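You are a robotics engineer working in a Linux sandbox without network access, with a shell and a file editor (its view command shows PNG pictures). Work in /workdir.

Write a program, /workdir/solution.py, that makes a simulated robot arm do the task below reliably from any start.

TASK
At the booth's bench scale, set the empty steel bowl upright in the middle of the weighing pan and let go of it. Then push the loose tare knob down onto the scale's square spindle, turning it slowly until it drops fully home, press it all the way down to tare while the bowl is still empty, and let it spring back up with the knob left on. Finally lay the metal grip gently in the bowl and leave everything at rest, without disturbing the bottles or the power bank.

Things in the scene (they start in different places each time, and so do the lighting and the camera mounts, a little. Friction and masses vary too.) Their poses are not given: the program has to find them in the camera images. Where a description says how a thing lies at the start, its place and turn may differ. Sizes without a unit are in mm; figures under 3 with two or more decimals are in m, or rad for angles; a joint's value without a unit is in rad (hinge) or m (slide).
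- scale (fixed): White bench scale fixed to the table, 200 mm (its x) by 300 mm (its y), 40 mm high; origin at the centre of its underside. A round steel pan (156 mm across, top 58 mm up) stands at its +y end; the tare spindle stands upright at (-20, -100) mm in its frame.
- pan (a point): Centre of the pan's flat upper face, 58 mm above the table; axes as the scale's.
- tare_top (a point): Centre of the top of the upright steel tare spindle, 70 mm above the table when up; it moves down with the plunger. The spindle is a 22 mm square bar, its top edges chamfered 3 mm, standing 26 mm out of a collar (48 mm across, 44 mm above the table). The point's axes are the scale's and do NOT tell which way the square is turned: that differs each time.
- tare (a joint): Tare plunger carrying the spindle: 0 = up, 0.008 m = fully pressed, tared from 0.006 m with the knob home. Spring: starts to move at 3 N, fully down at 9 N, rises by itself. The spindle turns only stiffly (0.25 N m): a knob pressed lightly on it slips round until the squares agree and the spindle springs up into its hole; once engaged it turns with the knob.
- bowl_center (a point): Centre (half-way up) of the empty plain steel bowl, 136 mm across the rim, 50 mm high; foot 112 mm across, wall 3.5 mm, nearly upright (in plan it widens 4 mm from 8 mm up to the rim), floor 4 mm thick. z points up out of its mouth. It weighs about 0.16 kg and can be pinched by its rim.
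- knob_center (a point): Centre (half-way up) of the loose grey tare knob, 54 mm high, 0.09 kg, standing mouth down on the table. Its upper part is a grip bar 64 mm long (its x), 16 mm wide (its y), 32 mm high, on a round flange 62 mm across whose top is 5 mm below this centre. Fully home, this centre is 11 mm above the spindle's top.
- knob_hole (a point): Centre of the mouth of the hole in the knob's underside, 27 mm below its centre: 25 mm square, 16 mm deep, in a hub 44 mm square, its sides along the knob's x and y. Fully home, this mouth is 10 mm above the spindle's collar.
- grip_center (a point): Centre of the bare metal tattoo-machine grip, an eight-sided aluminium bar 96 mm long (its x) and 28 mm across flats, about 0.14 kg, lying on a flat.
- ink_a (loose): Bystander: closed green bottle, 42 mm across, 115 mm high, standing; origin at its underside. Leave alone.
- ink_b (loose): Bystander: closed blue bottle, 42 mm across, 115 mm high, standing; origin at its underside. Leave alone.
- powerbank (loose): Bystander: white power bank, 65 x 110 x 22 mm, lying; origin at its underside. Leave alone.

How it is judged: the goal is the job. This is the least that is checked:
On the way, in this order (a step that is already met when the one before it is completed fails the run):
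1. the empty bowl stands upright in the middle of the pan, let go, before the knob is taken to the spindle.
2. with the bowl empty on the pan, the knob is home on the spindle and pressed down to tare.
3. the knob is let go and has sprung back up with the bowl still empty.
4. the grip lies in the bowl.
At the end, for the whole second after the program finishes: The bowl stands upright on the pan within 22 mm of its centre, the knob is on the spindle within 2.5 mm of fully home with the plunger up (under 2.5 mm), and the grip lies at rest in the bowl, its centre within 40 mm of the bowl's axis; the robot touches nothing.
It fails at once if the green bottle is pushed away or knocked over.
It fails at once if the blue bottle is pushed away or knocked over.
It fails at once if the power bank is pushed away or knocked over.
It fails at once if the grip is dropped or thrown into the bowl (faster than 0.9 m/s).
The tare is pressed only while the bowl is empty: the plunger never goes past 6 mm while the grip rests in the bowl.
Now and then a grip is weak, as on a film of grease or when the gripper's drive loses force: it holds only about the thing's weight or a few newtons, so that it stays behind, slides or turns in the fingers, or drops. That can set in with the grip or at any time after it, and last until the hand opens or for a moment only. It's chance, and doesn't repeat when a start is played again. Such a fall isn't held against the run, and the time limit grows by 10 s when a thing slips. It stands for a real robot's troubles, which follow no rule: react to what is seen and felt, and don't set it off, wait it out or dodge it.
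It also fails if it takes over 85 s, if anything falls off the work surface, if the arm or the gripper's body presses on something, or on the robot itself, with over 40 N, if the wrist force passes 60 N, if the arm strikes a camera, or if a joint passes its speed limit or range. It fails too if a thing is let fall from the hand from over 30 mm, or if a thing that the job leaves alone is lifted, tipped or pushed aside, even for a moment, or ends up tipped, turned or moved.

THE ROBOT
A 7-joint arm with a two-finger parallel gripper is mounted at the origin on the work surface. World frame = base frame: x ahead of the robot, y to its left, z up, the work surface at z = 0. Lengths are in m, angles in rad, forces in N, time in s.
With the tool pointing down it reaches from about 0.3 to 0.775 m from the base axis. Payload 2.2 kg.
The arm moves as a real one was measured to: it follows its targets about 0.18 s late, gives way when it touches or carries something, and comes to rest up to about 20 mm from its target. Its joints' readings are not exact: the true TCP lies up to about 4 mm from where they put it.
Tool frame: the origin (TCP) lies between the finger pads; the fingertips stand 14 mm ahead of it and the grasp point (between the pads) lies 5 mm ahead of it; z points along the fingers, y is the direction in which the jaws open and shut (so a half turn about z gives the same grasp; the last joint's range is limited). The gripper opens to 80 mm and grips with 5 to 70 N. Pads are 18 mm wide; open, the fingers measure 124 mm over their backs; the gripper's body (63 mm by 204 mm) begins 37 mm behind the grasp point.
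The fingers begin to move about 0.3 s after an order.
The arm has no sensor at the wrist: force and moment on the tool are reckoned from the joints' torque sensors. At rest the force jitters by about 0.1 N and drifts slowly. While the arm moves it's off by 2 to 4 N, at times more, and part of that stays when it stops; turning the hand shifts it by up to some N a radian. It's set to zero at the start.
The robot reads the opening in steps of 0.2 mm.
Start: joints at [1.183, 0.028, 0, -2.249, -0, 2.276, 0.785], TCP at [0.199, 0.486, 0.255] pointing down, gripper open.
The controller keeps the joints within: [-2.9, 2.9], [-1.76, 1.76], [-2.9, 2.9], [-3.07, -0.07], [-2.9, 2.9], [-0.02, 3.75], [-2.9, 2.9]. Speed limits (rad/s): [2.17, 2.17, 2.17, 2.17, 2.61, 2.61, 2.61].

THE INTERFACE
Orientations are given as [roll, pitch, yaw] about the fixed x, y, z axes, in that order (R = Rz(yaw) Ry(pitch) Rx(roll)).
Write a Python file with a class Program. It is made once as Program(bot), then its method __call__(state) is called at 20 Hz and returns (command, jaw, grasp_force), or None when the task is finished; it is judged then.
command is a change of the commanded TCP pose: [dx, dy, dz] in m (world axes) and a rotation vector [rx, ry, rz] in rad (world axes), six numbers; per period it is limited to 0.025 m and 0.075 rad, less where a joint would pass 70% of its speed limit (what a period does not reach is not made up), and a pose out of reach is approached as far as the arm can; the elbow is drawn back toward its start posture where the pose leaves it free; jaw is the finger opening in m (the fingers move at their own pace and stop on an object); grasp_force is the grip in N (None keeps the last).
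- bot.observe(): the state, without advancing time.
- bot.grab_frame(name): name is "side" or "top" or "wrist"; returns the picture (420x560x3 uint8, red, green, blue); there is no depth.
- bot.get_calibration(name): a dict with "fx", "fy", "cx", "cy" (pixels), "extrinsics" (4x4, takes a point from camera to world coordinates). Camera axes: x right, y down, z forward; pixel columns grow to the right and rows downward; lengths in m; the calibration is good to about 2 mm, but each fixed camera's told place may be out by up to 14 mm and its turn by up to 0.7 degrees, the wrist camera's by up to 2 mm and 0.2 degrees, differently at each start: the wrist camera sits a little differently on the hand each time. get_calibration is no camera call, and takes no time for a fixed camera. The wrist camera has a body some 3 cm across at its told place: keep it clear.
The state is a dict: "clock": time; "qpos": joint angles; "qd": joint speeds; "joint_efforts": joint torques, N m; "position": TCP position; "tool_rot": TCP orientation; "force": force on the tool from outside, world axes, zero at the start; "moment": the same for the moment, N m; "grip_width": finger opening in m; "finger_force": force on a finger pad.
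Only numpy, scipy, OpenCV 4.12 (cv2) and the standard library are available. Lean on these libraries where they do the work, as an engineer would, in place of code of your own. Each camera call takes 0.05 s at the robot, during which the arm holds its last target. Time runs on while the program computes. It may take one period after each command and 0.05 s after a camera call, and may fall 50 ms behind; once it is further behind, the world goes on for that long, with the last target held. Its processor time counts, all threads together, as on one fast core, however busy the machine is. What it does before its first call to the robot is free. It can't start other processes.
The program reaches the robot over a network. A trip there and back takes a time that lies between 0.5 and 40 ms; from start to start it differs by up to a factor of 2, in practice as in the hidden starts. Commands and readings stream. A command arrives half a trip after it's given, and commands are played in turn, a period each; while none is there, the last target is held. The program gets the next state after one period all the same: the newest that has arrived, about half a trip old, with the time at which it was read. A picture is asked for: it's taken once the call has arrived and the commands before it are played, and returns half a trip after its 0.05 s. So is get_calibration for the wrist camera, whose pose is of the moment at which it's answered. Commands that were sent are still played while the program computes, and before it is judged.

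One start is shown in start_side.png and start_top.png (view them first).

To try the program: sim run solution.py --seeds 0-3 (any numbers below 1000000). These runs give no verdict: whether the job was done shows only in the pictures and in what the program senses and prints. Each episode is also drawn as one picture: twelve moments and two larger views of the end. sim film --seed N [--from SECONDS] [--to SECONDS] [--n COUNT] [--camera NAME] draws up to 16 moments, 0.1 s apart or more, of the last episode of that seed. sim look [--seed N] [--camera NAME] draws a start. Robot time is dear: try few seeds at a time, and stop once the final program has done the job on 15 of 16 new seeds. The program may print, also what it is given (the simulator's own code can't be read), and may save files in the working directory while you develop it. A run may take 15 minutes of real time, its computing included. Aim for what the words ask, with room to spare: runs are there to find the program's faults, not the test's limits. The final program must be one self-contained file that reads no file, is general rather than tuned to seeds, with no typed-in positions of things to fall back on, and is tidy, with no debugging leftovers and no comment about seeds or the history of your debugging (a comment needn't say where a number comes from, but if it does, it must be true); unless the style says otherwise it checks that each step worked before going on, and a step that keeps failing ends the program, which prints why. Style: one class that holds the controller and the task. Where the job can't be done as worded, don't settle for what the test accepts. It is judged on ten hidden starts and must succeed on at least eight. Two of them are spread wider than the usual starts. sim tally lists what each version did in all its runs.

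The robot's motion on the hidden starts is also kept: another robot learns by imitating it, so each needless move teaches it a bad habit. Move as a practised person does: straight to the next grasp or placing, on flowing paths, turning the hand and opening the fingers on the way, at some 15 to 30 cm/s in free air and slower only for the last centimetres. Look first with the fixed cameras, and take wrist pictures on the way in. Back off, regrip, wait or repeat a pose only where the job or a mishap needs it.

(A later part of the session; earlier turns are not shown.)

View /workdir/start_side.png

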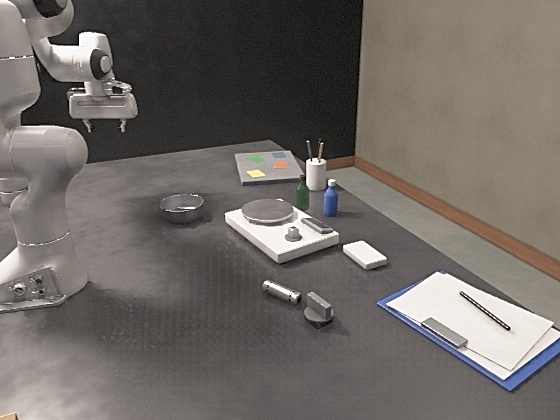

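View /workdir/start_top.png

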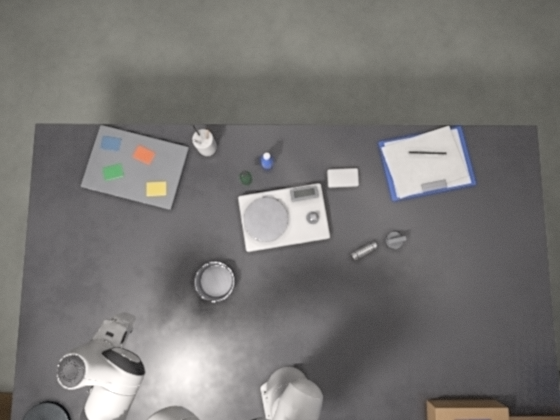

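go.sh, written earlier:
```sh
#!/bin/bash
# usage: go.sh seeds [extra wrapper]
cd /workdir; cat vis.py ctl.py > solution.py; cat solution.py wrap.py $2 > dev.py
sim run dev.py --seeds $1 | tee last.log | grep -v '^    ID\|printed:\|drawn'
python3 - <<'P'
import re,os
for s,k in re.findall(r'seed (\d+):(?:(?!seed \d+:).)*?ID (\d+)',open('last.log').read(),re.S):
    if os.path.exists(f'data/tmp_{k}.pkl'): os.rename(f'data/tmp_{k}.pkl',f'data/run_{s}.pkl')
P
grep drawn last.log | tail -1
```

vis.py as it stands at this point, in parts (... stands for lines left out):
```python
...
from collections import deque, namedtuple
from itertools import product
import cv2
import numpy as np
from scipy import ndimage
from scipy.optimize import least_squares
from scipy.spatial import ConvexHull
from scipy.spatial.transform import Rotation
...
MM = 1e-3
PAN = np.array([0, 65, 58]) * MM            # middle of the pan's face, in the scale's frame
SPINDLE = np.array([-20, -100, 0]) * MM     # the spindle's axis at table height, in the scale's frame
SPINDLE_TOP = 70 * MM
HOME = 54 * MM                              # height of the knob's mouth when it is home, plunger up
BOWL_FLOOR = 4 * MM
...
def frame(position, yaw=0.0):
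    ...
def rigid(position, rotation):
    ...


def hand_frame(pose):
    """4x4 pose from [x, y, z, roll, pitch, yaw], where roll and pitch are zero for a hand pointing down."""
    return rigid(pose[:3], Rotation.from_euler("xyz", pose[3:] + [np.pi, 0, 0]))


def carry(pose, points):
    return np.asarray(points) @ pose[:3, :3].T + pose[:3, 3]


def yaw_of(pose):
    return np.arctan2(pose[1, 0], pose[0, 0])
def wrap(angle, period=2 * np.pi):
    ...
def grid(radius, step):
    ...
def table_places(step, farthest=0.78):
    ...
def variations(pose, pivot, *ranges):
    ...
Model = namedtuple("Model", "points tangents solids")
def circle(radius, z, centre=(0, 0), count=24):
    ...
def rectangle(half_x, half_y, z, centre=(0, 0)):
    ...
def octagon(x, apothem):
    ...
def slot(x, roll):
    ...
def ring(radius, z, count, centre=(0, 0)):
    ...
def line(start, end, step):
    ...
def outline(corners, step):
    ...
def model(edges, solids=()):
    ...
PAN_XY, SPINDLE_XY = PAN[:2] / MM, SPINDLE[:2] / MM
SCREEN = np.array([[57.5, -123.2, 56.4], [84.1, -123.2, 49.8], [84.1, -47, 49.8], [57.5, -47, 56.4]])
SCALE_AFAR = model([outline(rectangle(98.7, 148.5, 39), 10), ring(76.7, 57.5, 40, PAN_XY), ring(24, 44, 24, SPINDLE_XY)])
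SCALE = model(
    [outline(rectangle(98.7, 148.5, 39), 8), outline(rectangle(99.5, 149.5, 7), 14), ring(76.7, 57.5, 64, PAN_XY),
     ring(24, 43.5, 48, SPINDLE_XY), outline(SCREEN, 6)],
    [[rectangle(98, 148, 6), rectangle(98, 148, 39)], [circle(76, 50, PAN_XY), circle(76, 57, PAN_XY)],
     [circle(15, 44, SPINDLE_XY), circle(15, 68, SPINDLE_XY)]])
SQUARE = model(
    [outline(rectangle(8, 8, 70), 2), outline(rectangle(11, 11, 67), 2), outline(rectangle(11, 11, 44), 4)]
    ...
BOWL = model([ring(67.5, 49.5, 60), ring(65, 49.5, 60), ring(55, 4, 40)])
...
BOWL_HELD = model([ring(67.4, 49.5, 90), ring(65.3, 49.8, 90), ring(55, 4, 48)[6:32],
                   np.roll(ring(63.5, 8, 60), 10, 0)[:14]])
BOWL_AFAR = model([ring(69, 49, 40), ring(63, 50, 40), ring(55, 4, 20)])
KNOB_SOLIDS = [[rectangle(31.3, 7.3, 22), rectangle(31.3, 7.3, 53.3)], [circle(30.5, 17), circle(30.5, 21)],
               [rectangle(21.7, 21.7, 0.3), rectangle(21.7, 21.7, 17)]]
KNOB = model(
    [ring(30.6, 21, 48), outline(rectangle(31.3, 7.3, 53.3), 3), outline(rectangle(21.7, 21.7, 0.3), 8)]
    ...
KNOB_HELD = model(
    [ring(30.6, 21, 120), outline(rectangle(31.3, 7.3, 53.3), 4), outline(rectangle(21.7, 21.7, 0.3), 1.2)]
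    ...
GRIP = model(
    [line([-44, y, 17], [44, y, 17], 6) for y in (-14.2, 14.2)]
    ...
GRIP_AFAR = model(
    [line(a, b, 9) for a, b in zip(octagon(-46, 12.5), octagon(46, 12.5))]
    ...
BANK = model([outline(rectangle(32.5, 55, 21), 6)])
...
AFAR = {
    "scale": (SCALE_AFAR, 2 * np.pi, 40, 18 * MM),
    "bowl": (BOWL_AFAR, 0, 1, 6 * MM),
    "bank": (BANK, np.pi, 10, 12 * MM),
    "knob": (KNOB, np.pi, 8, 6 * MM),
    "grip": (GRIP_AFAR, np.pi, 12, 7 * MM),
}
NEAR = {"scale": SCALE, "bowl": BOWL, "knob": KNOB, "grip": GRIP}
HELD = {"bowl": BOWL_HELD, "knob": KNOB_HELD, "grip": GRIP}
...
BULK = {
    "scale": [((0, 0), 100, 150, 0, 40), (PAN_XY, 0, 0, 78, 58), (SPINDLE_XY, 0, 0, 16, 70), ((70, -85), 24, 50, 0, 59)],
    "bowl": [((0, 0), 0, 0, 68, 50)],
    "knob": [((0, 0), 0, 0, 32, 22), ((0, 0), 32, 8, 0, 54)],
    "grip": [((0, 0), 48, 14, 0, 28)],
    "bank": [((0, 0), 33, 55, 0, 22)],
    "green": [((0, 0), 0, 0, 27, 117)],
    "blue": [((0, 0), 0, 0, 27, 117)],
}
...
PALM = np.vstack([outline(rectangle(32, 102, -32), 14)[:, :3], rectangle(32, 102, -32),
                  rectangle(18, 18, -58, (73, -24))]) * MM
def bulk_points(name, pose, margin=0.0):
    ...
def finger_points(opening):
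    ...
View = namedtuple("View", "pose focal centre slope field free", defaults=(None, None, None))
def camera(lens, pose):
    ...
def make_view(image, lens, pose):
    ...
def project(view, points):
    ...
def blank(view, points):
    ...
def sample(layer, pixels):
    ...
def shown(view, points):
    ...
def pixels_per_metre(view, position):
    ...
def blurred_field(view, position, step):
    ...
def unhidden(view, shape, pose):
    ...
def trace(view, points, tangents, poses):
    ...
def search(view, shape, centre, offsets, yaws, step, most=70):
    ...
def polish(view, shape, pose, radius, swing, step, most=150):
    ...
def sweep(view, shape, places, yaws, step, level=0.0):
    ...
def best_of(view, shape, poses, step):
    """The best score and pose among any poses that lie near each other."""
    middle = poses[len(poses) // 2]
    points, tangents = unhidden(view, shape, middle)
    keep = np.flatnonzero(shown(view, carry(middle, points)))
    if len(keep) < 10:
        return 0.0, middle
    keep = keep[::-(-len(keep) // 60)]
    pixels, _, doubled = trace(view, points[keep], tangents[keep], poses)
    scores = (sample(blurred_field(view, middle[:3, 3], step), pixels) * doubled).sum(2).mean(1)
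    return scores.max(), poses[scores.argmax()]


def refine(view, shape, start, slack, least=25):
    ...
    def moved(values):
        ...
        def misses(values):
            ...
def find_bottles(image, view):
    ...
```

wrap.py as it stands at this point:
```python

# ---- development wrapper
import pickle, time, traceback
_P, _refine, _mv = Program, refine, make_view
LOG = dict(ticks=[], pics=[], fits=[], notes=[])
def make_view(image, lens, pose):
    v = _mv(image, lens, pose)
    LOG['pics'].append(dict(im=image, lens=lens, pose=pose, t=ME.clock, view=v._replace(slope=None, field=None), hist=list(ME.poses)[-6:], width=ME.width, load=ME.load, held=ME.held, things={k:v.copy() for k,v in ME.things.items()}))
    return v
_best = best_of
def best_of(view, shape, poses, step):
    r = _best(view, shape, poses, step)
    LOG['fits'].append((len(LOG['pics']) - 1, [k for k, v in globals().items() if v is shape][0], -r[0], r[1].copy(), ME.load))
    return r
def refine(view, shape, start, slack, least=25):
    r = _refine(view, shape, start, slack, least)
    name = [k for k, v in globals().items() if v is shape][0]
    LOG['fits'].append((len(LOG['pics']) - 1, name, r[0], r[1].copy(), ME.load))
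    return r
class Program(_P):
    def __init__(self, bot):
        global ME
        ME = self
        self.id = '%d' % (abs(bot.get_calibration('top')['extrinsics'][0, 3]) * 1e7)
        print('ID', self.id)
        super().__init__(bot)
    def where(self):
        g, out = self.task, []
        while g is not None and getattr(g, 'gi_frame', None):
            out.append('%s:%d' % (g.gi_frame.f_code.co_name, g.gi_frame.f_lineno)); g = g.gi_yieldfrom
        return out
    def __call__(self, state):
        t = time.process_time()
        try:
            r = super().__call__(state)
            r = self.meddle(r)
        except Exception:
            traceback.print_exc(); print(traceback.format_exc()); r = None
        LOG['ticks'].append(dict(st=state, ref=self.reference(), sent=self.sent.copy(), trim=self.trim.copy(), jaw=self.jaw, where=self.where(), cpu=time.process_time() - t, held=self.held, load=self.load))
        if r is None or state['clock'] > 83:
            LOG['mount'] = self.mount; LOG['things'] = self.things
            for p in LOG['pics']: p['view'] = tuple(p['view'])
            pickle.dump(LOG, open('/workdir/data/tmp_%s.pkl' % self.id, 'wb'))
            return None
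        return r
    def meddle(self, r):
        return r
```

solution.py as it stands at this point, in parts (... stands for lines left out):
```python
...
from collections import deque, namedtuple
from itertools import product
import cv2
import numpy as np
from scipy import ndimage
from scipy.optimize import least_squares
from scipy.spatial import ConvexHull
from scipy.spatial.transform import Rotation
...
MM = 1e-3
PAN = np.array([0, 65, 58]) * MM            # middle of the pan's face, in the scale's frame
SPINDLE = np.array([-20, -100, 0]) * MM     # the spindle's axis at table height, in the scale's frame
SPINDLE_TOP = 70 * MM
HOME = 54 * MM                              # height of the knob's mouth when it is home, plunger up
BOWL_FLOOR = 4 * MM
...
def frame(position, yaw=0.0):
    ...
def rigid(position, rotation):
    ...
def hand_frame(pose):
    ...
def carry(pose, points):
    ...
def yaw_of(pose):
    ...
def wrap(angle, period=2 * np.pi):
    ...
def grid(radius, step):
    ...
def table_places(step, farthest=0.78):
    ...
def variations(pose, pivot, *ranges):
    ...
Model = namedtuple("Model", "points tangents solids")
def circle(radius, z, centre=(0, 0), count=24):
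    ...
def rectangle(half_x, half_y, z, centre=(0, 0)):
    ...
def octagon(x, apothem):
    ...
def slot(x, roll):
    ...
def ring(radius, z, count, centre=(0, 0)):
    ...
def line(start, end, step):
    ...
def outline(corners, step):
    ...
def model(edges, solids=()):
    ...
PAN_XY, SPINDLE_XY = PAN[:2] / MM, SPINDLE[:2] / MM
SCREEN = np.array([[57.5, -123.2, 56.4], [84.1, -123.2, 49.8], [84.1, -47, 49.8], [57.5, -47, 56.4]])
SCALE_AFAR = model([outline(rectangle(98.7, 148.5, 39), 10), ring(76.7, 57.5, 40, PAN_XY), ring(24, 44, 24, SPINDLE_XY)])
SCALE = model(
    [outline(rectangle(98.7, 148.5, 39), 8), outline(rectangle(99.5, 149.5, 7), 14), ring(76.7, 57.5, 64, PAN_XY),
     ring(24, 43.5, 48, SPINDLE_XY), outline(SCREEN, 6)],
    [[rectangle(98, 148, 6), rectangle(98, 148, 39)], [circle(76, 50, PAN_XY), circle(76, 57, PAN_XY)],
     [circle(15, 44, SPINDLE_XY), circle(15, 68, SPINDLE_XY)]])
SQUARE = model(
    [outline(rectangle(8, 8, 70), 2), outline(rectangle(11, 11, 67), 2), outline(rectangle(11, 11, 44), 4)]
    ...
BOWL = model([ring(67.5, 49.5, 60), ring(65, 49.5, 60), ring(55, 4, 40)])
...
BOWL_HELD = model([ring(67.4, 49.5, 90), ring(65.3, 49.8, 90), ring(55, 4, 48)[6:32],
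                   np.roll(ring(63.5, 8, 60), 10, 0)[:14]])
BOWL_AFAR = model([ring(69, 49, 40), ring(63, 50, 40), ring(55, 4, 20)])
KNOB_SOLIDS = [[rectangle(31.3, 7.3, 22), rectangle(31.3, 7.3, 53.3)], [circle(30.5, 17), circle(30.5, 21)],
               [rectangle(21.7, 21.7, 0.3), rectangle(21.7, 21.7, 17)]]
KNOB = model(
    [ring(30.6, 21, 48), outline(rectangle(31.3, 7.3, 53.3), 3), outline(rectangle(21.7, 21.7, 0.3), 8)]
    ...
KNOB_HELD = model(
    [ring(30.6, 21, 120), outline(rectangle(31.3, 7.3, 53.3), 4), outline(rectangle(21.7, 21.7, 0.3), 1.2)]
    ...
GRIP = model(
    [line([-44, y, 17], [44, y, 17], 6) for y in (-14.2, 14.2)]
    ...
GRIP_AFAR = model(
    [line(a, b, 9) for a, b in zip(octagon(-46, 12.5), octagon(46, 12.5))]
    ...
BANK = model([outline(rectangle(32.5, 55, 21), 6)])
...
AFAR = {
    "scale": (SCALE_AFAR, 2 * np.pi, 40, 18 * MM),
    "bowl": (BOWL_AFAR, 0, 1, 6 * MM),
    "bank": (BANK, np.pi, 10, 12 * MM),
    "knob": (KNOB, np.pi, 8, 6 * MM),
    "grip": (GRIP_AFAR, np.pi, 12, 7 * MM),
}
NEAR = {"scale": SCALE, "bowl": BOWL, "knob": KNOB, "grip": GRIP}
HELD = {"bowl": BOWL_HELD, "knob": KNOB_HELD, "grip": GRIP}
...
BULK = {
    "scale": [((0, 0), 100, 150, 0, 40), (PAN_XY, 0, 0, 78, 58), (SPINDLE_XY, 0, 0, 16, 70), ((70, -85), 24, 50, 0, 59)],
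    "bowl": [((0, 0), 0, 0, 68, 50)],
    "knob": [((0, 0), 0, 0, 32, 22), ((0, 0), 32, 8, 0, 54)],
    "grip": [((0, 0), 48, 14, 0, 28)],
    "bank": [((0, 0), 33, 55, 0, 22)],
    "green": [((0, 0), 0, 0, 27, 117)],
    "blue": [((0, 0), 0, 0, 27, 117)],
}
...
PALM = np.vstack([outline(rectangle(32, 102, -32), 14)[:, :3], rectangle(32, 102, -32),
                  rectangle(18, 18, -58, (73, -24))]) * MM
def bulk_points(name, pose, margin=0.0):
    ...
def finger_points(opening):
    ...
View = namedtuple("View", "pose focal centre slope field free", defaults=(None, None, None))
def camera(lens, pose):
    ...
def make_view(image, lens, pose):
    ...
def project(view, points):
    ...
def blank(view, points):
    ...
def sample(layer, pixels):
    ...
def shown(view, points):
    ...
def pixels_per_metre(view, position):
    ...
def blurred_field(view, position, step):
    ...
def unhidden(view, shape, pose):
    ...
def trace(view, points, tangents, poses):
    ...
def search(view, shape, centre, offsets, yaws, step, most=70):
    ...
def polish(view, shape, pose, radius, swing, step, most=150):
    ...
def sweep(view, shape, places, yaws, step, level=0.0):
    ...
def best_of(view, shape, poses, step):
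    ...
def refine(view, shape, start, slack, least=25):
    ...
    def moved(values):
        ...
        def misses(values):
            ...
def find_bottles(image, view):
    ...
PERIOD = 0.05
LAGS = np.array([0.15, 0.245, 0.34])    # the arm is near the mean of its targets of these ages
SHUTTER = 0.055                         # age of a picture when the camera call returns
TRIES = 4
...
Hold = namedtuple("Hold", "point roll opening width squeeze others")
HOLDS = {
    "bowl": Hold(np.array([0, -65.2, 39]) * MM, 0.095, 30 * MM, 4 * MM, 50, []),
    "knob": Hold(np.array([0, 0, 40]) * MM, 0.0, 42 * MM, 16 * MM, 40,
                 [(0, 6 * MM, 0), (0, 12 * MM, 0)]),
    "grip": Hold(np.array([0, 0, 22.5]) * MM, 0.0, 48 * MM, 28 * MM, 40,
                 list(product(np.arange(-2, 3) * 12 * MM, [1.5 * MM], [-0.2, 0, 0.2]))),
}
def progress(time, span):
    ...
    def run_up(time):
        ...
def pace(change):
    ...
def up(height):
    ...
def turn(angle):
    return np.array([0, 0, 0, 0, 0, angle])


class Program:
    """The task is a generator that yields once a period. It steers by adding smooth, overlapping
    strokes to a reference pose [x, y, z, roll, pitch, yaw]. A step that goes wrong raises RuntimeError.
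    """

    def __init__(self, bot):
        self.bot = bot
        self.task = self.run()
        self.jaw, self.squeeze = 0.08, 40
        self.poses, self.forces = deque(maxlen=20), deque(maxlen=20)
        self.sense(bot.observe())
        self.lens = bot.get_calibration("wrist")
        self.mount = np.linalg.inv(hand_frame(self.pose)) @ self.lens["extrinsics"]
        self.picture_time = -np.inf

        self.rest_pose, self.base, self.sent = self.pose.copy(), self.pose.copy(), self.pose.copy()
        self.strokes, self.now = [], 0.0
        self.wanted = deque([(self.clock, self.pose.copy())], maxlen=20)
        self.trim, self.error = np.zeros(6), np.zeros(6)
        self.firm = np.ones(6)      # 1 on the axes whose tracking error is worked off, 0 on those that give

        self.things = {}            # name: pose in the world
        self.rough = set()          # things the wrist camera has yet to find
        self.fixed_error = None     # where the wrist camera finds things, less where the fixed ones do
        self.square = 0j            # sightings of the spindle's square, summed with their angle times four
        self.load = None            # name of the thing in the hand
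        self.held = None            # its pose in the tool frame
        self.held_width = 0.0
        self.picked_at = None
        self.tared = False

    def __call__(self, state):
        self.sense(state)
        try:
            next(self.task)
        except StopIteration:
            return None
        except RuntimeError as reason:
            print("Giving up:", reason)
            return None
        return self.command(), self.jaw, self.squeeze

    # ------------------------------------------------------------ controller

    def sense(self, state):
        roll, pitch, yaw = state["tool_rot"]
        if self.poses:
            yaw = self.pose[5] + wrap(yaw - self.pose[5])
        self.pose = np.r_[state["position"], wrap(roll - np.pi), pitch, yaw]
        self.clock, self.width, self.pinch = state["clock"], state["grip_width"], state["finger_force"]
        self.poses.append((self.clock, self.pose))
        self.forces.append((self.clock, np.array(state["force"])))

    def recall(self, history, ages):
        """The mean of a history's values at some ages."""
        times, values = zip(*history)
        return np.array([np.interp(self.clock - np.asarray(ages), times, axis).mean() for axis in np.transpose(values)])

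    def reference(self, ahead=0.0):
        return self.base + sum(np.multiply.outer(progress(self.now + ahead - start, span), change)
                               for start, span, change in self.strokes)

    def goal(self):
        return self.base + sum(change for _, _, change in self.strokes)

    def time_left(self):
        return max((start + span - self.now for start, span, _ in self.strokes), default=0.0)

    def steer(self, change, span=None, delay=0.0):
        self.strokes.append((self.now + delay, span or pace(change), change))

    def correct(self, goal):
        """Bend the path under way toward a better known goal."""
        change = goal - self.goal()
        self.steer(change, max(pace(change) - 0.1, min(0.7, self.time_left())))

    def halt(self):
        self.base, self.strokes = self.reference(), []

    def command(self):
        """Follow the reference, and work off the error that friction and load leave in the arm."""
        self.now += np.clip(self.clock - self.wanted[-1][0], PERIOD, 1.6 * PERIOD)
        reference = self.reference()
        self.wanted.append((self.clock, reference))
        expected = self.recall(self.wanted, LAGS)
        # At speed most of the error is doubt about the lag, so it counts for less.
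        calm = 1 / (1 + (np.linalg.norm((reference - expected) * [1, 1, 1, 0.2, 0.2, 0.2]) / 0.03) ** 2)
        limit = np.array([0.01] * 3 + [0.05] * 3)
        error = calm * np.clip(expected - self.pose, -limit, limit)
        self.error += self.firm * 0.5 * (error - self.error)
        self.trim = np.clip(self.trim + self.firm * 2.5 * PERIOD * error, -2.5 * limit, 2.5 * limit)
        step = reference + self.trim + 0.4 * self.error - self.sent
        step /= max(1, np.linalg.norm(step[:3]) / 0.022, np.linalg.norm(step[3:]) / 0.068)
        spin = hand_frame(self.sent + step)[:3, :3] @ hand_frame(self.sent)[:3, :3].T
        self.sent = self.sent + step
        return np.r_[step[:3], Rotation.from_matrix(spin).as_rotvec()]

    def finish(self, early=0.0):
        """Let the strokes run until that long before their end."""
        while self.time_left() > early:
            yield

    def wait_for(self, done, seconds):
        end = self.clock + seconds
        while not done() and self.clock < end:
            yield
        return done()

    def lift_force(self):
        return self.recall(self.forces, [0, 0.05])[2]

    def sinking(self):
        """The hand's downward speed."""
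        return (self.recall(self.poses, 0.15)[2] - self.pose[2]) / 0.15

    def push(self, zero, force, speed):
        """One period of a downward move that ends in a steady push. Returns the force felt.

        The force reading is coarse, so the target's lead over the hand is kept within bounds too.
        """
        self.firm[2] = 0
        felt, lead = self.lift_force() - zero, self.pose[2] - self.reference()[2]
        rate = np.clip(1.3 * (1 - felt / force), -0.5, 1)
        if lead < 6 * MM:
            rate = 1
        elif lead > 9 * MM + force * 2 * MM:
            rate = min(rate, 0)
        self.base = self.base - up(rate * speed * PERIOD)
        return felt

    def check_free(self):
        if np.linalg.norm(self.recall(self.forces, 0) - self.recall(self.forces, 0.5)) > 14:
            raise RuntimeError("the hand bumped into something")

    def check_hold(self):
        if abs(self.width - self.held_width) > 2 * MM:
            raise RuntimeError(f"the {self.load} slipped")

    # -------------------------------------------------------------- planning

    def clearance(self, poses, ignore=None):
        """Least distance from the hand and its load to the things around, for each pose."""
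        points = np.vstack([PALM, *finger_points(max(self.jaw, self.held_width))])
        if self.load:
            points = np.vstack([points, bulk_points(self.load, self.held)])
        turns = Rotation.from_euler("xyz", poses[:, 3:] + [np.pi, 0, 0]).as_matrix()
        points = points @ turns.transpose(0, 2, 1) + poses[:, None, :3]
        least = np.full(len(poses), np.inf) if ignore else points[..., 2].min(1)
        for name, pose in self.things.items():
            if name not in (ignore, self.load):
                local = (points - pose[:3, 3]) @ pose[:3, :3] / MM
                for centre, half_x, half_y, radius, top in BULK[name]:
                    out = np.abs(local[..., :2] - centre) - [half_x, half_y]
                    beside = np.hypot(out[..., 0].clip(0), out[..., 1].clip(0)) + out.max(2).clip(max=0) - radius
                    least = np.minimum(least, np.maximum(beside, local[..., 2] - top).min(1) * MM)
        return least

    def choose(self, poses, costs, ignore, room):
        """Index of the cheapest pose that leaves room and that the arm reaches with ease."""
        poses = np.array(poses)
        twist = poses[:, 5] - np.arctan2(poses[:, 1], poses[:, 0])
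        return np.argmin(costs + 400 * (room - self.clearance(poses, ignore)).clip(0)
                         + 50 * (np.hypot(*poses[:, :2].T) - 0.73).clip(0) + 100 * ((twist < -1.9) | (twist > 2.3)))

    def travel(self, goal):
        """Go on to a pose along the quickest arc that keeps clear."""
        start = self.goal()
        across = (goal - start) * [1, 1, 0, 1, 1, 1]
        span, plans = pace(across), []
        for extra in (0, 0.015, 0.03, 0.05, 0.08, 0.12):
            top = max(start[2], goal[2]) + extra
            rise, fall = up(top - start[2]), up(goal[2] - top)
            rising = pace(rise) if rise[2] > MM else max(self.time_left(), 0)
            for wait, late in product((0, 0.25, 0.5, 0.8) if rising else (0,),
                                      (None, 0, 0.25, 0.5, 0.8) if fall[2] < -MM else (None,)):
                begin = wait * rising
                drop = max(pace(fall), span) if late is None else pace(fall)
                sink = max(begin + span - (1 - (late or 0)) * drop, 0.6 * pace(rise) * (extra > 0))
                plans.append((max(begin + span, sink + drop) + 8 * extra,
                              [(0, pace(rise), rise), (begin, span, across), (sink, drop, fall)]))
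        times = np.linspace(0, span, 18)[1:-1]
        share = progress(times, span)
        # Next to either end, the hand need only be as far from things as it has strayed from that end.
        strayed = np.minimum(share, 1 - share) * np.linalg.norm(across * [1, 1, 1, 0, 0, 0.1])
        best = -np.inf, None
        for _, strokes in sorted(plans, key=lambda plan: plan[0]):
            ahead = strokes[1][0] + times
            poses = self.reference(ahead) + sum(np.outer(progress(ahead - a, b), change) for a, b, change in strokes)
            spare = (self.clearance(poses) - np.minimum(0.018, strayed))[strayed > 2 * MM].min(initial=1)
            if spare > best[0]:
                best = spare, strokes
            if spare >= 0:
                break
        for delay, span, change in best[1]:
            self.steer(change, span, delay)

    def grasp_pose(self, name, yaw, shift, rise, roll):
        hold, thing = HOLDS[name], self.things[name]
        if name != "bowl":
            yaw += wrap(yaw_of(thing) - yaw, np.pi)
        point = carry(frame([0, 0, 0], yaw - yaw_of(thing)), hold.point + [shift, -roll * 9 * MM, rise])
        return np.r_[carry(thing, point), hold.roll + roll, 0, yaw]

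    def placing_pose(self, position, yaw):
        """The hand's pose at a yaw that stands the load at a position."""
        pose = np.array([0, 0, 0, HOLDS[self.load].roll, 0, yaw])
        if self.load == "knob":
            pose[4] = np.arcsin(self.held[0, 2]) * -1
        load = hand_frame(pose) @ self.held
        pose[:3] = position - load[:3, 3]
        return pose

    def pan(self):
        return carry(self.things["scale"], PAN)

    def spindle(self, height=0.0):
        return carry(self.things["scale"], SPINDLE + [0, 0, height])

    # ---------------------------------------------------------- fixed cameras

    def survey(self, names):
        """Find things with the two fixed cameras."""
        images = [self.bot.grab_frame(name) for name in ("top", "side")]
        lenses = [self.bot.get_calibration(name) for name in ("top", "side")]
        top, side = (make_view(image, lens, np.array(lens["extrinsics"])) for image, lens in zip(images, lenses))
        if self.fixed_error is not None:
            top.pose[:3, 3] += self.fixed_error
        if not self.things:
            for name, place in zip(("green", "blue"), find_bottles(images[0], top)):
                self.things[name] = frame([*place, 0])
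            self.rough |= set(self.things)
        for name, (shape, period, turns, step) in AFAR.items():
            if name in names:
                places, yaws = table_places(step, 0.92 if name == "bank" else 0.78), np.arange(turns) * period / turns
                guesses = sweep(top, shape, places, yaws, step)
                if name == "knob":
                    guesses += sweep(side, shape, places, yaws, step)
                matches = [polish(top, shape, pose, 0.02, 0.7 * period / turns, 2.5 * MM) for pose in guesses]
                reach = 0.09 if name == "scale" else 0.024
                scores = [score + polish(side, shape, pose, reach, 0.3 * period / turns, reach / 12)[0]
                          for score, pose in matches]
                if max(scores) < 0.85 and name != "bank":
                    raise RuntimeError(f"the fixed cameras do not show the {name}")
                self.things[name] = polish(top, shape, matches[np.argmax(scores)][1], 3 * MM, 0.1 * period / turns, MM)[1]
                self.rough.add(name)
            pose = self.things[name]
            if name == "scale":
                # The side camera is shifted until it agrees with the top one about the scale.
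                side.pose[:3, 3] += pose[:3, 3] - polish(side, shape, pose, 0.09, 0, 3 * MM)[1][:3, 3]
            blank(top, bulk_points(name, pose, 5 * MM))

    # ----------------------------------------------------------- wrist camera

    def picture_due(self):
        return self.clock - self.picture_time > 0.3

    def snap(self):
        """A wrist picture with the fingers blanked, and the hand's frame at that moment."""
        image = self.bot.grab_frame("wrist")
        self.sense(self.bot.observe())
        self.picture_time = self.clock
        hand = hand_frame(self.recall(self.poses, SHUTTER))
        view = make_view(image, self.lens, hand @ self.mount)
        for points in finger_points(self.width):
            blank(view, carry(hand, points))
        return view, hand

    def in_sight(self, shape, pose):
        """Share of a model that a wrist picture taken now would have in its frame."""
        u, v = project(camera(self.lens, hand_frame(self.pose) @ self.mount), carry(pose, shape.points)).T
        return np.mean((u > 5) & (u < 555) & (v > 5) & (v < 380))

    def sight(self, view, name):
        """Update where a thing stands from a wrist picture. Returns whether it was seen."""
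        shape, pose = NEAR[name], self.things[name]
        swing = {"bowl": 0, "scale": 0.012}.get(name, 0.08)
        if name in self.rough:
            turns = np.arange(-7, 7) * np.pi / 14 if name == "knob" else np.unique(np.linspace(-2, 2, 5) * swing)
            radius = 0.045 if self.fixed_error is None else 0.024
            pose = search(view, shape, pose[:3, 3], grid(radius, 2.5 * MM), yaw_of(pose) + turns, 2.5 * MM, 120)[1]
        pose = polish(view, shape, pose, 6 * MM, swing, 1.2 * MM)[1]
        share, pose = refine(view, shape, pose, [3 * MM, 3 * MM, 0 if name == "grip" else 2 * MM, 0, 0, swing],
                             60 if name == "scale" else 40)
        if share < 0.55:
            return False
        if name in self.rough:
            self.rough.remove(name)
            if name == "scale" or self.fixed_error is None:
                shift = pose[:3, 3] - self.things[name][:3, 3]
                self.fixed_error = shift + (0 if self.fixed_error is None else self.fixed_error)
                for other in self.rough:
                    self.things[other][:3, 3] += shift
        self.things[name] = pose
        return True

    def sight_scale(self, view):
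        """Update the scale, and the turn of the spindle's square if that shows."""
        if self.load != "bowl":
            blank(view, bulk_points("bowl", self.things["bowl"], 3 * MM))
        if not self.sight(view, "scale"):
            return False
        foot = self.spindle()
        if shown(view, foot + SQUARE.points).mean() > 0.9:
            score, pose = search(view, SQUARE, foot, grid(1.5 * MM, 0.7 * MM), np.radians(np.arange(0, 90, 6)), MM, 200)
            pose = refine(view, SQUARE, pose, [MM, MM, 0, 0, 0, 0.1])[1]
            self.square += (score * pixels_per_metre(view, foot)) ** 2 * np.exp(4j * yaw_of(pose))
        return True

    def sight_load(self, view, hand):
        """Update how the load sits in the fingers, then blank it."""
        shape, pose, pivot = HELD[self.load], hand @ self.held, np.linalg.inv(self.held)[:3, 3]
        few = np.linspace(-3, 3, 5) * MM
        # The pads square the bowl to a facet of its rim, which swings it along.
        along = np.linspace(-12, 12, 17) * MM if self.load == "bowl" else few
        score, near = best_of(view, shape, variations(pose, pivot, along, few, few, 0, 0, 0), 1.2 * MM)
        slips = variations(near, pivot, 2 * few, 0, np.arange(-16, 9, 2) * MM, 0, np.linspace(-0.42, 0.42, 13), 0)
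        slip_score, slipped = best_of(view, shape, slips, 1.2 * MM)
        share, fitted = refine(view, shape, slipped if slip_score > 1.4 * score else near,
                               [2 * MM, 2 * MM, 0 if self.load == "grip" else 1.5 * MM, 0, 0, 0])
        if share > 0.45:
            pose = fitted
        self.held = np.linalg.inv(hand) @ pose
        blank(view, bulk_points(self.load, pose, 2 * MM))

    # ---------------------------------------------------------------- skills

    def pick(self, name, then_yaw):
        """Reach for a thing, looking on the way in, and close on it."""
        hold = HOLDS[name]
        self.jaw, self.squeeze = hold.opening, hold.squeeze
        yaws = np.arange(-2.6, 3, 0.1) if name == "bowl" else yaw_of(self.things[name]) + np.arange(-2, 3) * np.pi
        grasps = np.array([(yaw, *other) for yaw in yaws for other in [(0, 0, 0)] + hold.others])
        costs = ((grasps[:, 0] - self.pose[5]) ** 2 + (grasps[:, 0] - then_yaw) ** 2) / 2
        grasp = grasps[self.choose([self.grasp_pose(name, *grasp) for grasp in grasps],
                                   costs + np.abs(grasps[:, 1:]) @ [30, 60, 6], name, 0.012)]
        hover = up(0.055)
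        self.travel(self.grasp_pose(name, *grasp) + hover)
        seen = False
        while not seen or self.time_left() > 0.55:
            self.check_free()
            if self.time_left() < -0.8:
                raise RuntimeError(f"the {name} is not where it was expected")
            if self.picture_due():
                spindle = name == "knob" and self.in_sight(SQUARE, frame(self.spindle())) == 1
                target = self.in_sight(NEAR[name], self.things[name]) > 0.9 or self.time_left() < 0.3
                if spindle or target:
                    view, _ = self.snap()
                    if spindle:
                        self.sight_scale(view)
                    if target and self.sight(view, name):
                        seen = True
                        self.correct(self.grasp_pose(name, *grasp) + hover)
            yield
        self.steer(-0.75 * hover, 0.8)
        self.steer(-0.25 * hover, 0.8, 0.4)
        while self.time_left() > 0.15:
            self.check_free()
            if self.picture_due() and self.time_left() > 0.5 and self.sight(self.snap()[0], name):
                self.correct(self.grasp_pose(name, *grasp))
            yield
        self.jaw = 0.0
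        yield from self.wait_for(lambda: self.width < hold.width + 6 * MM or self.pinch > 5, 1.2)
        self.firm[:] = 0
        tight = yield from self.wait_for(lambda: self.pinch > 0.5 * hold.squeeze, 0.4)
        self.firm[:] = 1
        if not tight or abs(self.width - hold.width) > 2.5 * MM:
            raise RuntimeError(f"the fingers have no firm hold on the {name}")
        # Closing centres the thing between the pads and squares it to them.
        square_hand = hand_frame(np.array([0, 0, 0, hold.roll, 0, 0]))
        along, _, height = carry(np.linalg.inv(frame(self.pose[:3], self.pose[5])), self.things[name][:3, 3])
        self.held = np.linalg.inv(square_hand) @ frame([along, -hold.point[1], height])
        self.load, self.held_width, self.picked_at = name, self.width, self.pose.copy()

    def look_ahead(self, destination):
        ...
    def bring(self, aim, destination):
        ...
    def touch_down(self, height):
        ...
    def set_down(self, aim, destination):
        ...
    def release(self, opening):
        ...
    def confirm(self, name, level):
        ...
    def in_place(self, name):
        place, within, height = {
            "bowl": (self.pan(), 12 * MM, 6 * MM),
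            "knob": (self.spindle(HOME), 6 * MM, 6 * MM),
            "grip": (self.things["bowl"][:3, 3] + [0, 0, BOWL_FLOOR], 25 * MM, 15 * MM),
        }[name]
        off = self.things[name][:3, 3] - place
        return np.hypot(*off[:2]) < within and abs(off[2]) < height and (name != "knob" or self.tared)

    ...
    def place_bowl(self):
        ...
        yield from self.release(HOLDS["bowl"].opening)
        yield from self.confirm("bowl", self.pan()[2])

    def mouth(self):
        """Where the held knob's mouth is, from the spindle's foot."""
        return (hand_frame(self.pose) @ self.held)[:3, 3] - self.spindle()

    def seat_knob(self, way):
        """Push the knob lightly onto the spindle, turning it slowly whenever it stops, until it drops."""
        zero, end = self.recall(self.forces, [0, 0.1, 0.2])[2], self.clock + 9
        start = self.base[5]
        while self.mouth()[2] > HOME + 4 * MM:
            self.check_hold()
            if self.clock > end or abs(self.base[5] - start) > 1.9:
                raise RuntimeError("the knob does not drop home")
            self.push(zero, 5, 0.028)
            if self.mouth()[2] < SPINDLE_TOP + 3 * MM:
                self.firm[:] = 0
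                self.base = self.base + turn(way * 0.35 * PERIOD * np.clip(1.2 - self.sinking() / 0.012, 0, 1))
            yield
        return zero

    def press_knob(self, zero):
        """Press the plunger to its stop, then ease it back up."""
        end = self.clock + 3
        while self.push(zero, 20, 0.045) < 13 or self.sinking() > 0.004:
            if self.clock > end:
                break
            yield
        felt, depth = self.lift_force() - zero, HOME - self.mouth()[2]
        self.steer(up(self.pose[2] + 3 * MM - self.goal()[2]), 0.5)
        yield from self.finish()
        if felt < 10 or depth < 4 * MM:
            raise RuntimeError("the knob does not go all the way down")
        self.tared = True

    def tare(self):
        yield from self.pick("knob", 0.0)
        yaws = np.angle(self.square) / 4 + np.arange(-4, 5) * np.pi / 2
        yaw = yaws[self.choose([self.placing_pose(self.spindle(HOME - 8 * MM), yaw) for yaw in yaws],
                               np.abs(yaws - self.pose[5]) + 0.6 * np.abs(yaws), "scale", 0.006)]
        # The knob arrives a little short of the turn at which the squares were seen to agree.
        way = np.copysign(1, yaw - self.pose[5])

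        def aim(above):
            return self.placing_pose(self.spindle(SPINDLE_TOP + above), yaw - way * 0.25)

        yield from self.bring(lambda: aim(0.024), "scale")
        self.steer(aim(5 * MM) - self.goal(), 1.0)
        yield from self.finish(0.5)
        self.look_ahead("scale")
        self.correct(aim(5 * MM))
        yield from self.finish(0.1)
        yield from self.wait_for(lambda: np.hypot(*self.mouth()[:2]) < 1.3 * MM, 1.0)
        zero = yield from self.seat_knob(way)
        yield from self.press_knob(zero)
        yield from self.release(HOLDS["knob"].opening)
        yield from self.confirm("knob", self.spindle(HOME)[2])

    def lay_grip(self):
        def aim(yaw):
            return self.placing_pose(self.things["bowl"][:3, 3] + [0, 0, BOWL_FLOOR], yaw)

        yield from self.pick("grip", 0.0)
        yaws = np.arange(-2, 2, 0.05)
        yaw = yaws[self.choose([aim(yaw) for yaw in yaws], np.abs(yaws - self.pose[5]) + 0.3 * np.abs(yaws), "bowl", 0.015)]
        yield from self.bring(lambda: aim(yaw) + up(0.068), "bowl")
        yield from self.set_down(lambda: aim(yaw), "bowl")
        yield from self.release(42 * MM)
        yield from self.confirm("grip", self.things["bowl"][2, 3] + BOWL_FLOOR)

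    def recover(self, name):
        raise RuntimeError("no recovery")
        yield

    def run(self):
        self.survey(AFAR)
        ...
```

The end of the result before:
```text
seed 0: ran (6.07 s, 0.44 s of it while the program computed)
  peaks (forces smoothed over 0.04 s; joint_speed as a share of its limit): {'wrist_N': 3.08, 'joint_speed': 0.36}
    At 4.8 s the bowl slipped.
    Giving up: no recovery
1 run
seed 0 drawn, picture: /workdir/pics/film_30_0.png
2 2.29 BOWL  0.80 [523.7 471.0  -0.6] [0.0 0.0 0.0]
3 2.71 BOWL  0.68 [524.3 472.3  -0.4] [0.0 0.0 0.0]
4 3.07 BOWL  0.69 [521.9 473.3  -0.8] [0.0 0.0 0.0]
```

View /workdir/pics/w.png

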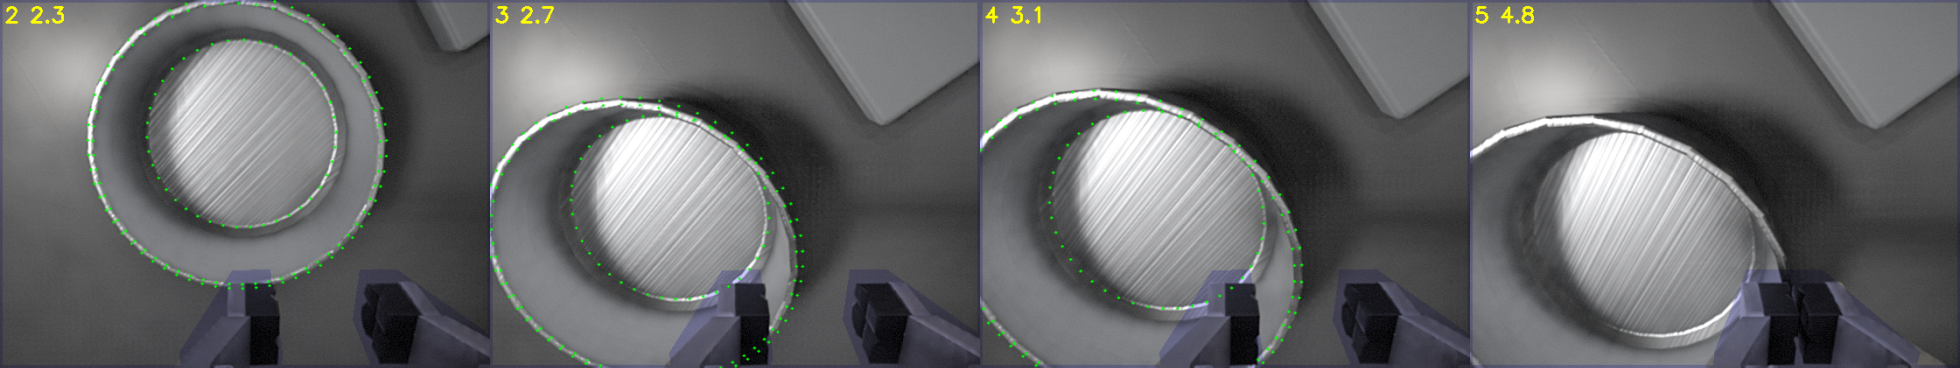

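```bash
cd /workdir; python3 show.py 0 t 3.9 5 1 | sed 's/  */ /g'; cp data/run_0.pkl data/slip_bowl_a.pkl
```

```text
 3.92 [559.7 420.8 39.9] e [1.0 1.3 1.7] s [ 1.1 -1.1 -1.7] rpy [ 5.8 -0.0 34.6] F [ 2.5 -1.8 -0.2] Mz-0.11 w20.0 ff0 ['wait_for:538'] 0
 3.97 [559.9 420.5 39.7] e [1.2 1.0 1.5] s [ 0.7 -0.8 -1.6] rpy [ 5.7 0.0 34.6] F [ 2.2 -1.6 -0.2] Mz-0.09 w15.2 ff0 ['wait_for:538'] 0
 4.02 [560.0 420.3 39.5] e [1.3 0.8 1.2] s [ 0.4 -0.6 -1.4] rpy [ 5.7 0.0 34.5] F [ 1.6 -0.5 0.7] Mz-0.14 w10.2 ff0 ['wait_for:538'] 0
 4.07 [560.0 420.4 39.3] e [1.2 1.0 1.0] s [ 0.4 -0.7 -1.2] rpy [ 5.7 -0.0 34.5] F [ 2.8 -0.7 1.4] Mz-0.27 w5.2 ff16 ['wait_for:538'] 0
 4.12 [560.2 420.5 39.2] e [1.4 1.1 0.8] s [ 0.0 -1.0 -1.1] rpy [ 5.6 -0.1 34.4] F [ 2.2 -2.0 1.9] Mz-0.23 w3.4 ff52 ['bring:827'] 12
 4.17 [560.3 420.6 39.1] e [1.5 1.2 0.0] s [-0.3 -1.3 -0.3] rpy [ 5.5 -0.1 34.4] F [ 2.1 -1.4 2.3] Mz-0.10 w3.4 ff53 ['bring:827'] 1
 4.22 [560.3 420.7 39.1] e [ 1.5 1.2 -1.8] s [-0.5 -1.5 1.4] rpy [ 5.5 -0.1 34.4] F [ 2.5 -1.4 2.9] Mz-0.10 w3.4 ff53 ['bring:827'] 0
 4.27 [560.3 420.7 39.1] e [ 1.5 1.3 -5.0] s [-0.7 -1.7 4.6] rpy [ 5.5 -0.1 34.4] F [ 3.3 -1.1 0.4] Mz-0.01 w3.4 ff38 ['bring:827'] 0
 4.32 [560.0 420.6 38.9] e [ 1.3 1.2 -10.2] s [-0.6 -1.7 9.8] rpy [ 5.5 -0.1 34.4] F [ 2.9 -0.8 -0.3] Mz-0.15 w3.4 ff11 ['bring:827'] 0
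 4.37 [560.0 420.6 38.8] e [ 1.2 1.7 -16.9] s [-0.5 -2.3 16.7] rpy [ 5.5 -0.1 34.4] F [ 2.8 -1.0 -0.0] Mz-0.13 w3.4 ff9 ['bring:827'] 1
 4.42 [560.0 420.6 38.8] e [ 1.2 3.1 -25.3] s [-0.5 -3.7 25.5] rpy [ 5.5 -0.1 34.5] F [ 2.6 -0.9 -0.5] Mz-0.13 w3.4 ff9 ['bring:827'] 1
 4.47 [560.1 420.6 39.1] e [ 1.1 5.9 -34.8] s [-0.5 -6.6 35.6] rpy [ 5.5 -0.1 34.5] F [ 2.4 -1.3 -1.7] Mz-0.12 w3.4 ff9 ['bring:827'] 1
 4.52 [560.5 420.8 40.0] e [ 1.2 10.5 -44.1] s [ -0.7 -11.1 45.4] rpy [ 5.5 -0.2 34.4] F [ 1.9 -1.7 -2.4] Mz-0.08 w3.4 ff9 ['bring:827'] 0
 4.57 [561.4 421.0 42.4] e [ 1.9 16.9 -51.6] s [ -1.4 -17.7 53.4] rpy [ 5.4 -0.3 34.4] F [ 2.1 -1.5 -3.4] Mz-0.10 w3.4 ff9 ['bring:827'] 0
 4.62 [562.9 421.1 46.8] e [ 3.0 25.1 -55.8] s [ -2.7 -26.0 58.1] rpy [ 5.4 -0.6 34.3] F [ 1.1 -0.9 -3.7] Mz-0.04 w3.4 ff9 ['bring:827'] 0
 4.67 [564.5 420.6 53.3] e [ 4.0 34.4 -56.3] s [ -4.0 -35.5 58.9] rpy [ 5.4 -0.9 34.1] F [ 1.4 -0.2 -4.4] Mz-0.04 w3.4 ff9 ['bring:827'] 1
 4.72 [566.0 419.0 61.9] e [ 5.5 32.8 -47.8] s [ -5.5 -33.9 50.4] rpy [ 5.4 -1.1 33.8] F [ 2.4 0.3 -2.4] Mz-0.13 w3.2 ff9 [] 8
```

```bash
cd /workdir; python3 - <<'E'
s=open('vis.py').read()
s=s.replace('''def carry(pose''','''def hand_pose(matrix, near_yaw):
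    """The inverse of hand_frame, with the yaw kept near a given one."""
    roll, pitch, yaw = Rotation.from_matrix(matrix[:3, :3]).as_euler("xyz")
    return np.r_[matrix[:3, 3], wrap(roll - np.pi), pitch, near_yaw + wrap(yaw - near_yaw)]


def carry(pose''',1)
s=s.replace("def best_of(view, shape, poses, step):","def best_of(view, shape, poses, step, most=70):").replace("-len(keep) // 60","-len(keep) // most")
open('vis.py','w').write(s)
s=open('wrap.py').read().replace("best_of(view, shape, poses, step):","best_of(view, shape, poses, step, most=70):").replace("_best(view, shape, poses, step)","_best(view, shape, poses, step, most)");open('wrap.py','w').write(s)
s=open('ctl.py').read()
def rep(a,b):
    global s
    assert s.count(a)==1,(s.count(a),a)
    s=s.replace(a,b)
def between(a,b,new):
    global s
    i=s.index(a);j=s.index(b,i);s=s[:i]+new+s[j:]
between('    def grasp_pose','    def pan(self)','''    def squared(self, name, yaw):
        """A thing's pose, turned within its symmetry to face as near to a yaw as it can."""
        turned = yaw - yaw_of(self.things[name])
        return self.things[name] @ frame([0, 0, 0], turned if name == "bowl" else turned - wrap(turned, np.pi))

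    def grasp_pose(self, name, yaw, shift, rise, roll):
        hold = HOLDS[name]
        grasp = np.r_[hold.point + [shift, -roll * 9 * MM, rise], hold.roll + roll, 0, 0]
        return hand_pose(self.squared(name, yaw) @ hand_frame(grasp), yaw)

    def placing_pose(self, position, yaw):
        """The hand's pose at a yaw that stands the load at a position."""
        pose = np.array([0, 0, 0, HOLDS[self.load].roll, 0, yaw])
        if self.load == "knob":
            pose[4] = -np.arcsin(self.held[0, 2])
        pose[:3] = position - (hand_frame(pose) @ self.held)[:3, 3]
        return pose

    def levels(self, name, places):
        """Heights at which a thing would come to rest at some places."""
        scale, bowl = self.things["scale"], self.things["bowl"]
        local = (places - scale[:2, 3]) @ scale[:2, :2]

        def within(point, radius):
            return np.hypot(*(places - point[:2]).T) < radius

        return np.select(
            [within(bowl[:3, 3], 0.05) & (name != "bowl"), within(self.spindle(), 0.012) & (name == "knob"),
             within(self.pan(), 0.078), (np.abs(local) < [0.1, 0.15]).all(1)],
            [bowl[2, 3] + BOWL_FLOOR, self.spindle(HOME)[2], self.pan()[2], scale[2, 3] + 0.04], scale[2, 3])

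''')
rep('''        pose = polish(view, shape, pose, 6 * MM, swing, 1.2 * MM)[1]
''','''        shifts = np.linspace(-6, 6, 9) * MM
        turns = np.unique(np.linspace(-swing, swing, 5))
        pose = best_of(view, shape, variations(pose, np.zeros(3), shifts, shifts, 0, 0, 0, turns), 1.3 * MM, 110)[1]
''')
rep('''    # ---------------------------------------------------------------- skills
''','''    def sight_anywhere(self, name):
        """Look for a thing all over a wrist picture; it may lean on something. Returns whether it was seen."""
        view, _ = self.snap()
        (afar, period, turns, step), shape = AFAR[name], NEAR[name]
        places = self.things[name][:2, 3] + grid(0.2, step / 2)
        levels = self.levels(name, places)
        in_frame = shown(view, np.c_[places, levels])
        fits = [(0.0, None)]
        for level in np.unique(levels[in_frame]):
            yaws = np.linspace(0, period, 2 * turns if period else 1, endpoint=False)
            for pose in sweep(view, afar, places[in_frame & (levels == level)], yaws, step / 2, level):
                swing = 0.1 if period else 0
                pose = polish(view, shape, pose, 0.012, swing, 1.5 * MM)[1]
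                share, fitted = refine(view, shape, pose, [3 * MM, 3 * MM, 2 * MM, 0, 0, swing], 40)
                fits.append((share, fitted))
        share, pose = max(fits, key=lambda fit: fit[0])
        if share < 0.65:
            for _, pose in sorted(fits[1:], key=lambda fit: -fit[0])[:3]:
                rolls = 0 if name == "grip" else 1
                for size in (1, 0.3):
                    shifts, tilts = np.linspace(-12, 12, 5) * size * MM, np.linspace(-0.45, 0.45, 7) * size
                    poses = variations(pose, HOLDS[name].point * [0, 0, 1], shifts, shifts, 2 * shifts,
                                       np.unique(tilts * rolls), tilts, 0)
                    pose = best_of(view, shape, poses, 5 * size * MM)[1]
                share, pose = refine(view, shape, pose, [3 * MM] * 3 + [0.05 * rolls, 0.05, 0.05 * bool(period)], 40)
                fits.append((share - 0.05, pose))
            share, pose = max(fits, key=lambda fit: fit[0])
        if share > 0.55:
            self.things[name] = pose
            self.rough.discard(name)
        return share > 0.55

    # ---------------------------------------------------------------- skills
''')
between('        square_hand = hand_frame','        self.load, self.held_width, self.picked_at','''        along, _, height = carry(np.linalg.inv(self.squared(name, self.pose[5])), self.pose[:3])
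        self.held = np.linalg.inv(hand_frame(np.array([along, hold.point[1], height, hold.roll, 0, 0])))
''')
rep('''            raise RuntimeError(f"the {self.load} slipped")
''','''            raise RuntimeError(f"the {self.load} slipped")
        # Farther on, the destination is the nearest safe place for a load that is held weakly.
        if self.pinch < 0.4 * self.squeeze and np.linalg.norm(self.pose[:3] - self.picked_at[:3]) < 0.03:
            raise RuntimeError(f"the hold on the {self.load} is weak")
''')
rep('''        yield from self.bring(lambda: aim(0.024), "scale")
        self.steer(aim(5 * MM) - self.goal(), 1.0)
        yield from self.finish(0.5)
        self.look_ahead("scale")
        self.correct(aim(5 * MM))
        yield from self.finish(0.1)
        yield from self.wait_for(lambda: np.hypot(*self.mouth()[:2]) < 1.3 * MM, 1.0)
        zero = yield from self.seat_knob(way)
        yield from self.press_knob(zero)
        yield from self.release(HOLDS["knob"].opening)
''','''        yield from self.bring(lambda: aim(0.024), "scale")
        for _ in range(3):
            self.steer(aim(5 * MM) - self.goal(), 1.0)
            yield from self.finish(0.5)
            self.look_ahead("scale")
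            self.correct(aim(5 * MM))
            yield from self.finish(0.1)
            yield from self.wait_for(lambda: np.hypot(*self.mouth()[:2]) < 1.3 * MM, 1.0)
            zero = self.recall(self.forces, [0, 0.1, 0.2])[2]
            if (yield from self.seat_knob(way, zero)) and (yield from self.press_knob(zero)):
                break
            print(f"At {self.clock:.1f} s the knob did not go home.")
            self.steer(up(aim(0.024)[2] - self.goal()[2]))
            yield from self.finish(0.1)
            self.firm[:] = 1
            self.steer(aim(0.024) - self.goal())
            yield from self.finish(0.3)
        else:
            raise RuntimeError("the knob does not go onto the spindle")
        self.tared = True
        yield from self.release(HOLDS["knob"].opening)
''')
rep('def seat_knob(self, way):','def seat_knob(self, way, zero):')
rep('''        zero, end = self.recall(self.forces, [0, 0.1, 0.2])[2], self.clock + 9
        start = self.base[5]
''','''        start, end = self.base[5], self.clock + 8
''')
rep('raise RuntimeError("the knob does not drop home")','return False')
rep('        return zero\n','        return True\n')
between('        if felt < 10 or depth','    def tare','''        return felt > 10 and depth > 4 * MM

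''')
s=s[:s.index('    def recover')]+'''    def put_back(self):
        """Return a load that is still between the fingers to where it was picked, unless it falls first."""
        self.travel(self.picked_at + up(3 * MM))
        while self.time_left() > 0.1:
            if self.width < self.held_width / 2:
                self.halt()
                return
            self.check_free()
            yield
        yield from self.touch_down(self.picked_at[2])
        yield from self.release(HOLDS[self.load].opening)

    def recover(self, name):
        """After a mishap, empty the hand and find the thing again."""
        self.halt()
        self.firm[:] = 1
        if self.load and self.width > self.held_width / 2:
            yield from self.put_back()
        if self.load:
            place = (hand_frame(self.pose) @ self.held)[:2, 3]
            self.things[name] = frame([*place, self.levels(name, place[None])[0]], self.pose[5])
            self.load, self.held_width = None, 0.0
        self.jaw = HOLDS[name].opening
        yield from self.wait_for(lambda: self.pinch < 1, 0.6)
        for height in (0.13, 0.26):
            start = self.goal()
            self.steer(up(max(self.things[name][2, 3] + height - start[2], 0.02)))
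            yield from self.finish(-0.1)
            if self.sight_anywhere(name):
                return
        self.travel(self.rest_pose)
        yield from self.finish()
        self.survey([name])

    def run(self):
        self.survey(AFAR)
        steps = {"bowl": self.place_bowl, "knob": self.tare, "grip": self.lay_grip}
        tries = dict.fromkeys(steps, 0)
        while name := next((name for name in steps if not self.in_place(name)), None):
            tries[name] += 1
            if tries[name] > TRIES:
                raise RuntimeError(f"the step with the {name} keeps failing")
            try:
                yield from steps[name]()
            except RuntimeError as reason:
                print(f"At {self.clock:.1f} s {reason}.")
                yield from self.recover(name)
        yield from self.finish(-0.2)
        print("Done.")
'''
rep('"bowl": (self.pan(), 12 * MM','"bowl": (self.pan(), 14 * MM')
open('ctl.py','w').write(s)
E
./go.sh 0; python3 show.py 0 p; python3 show.py 0 t 8.5 40 2 | sed 's/  */ /g'
```

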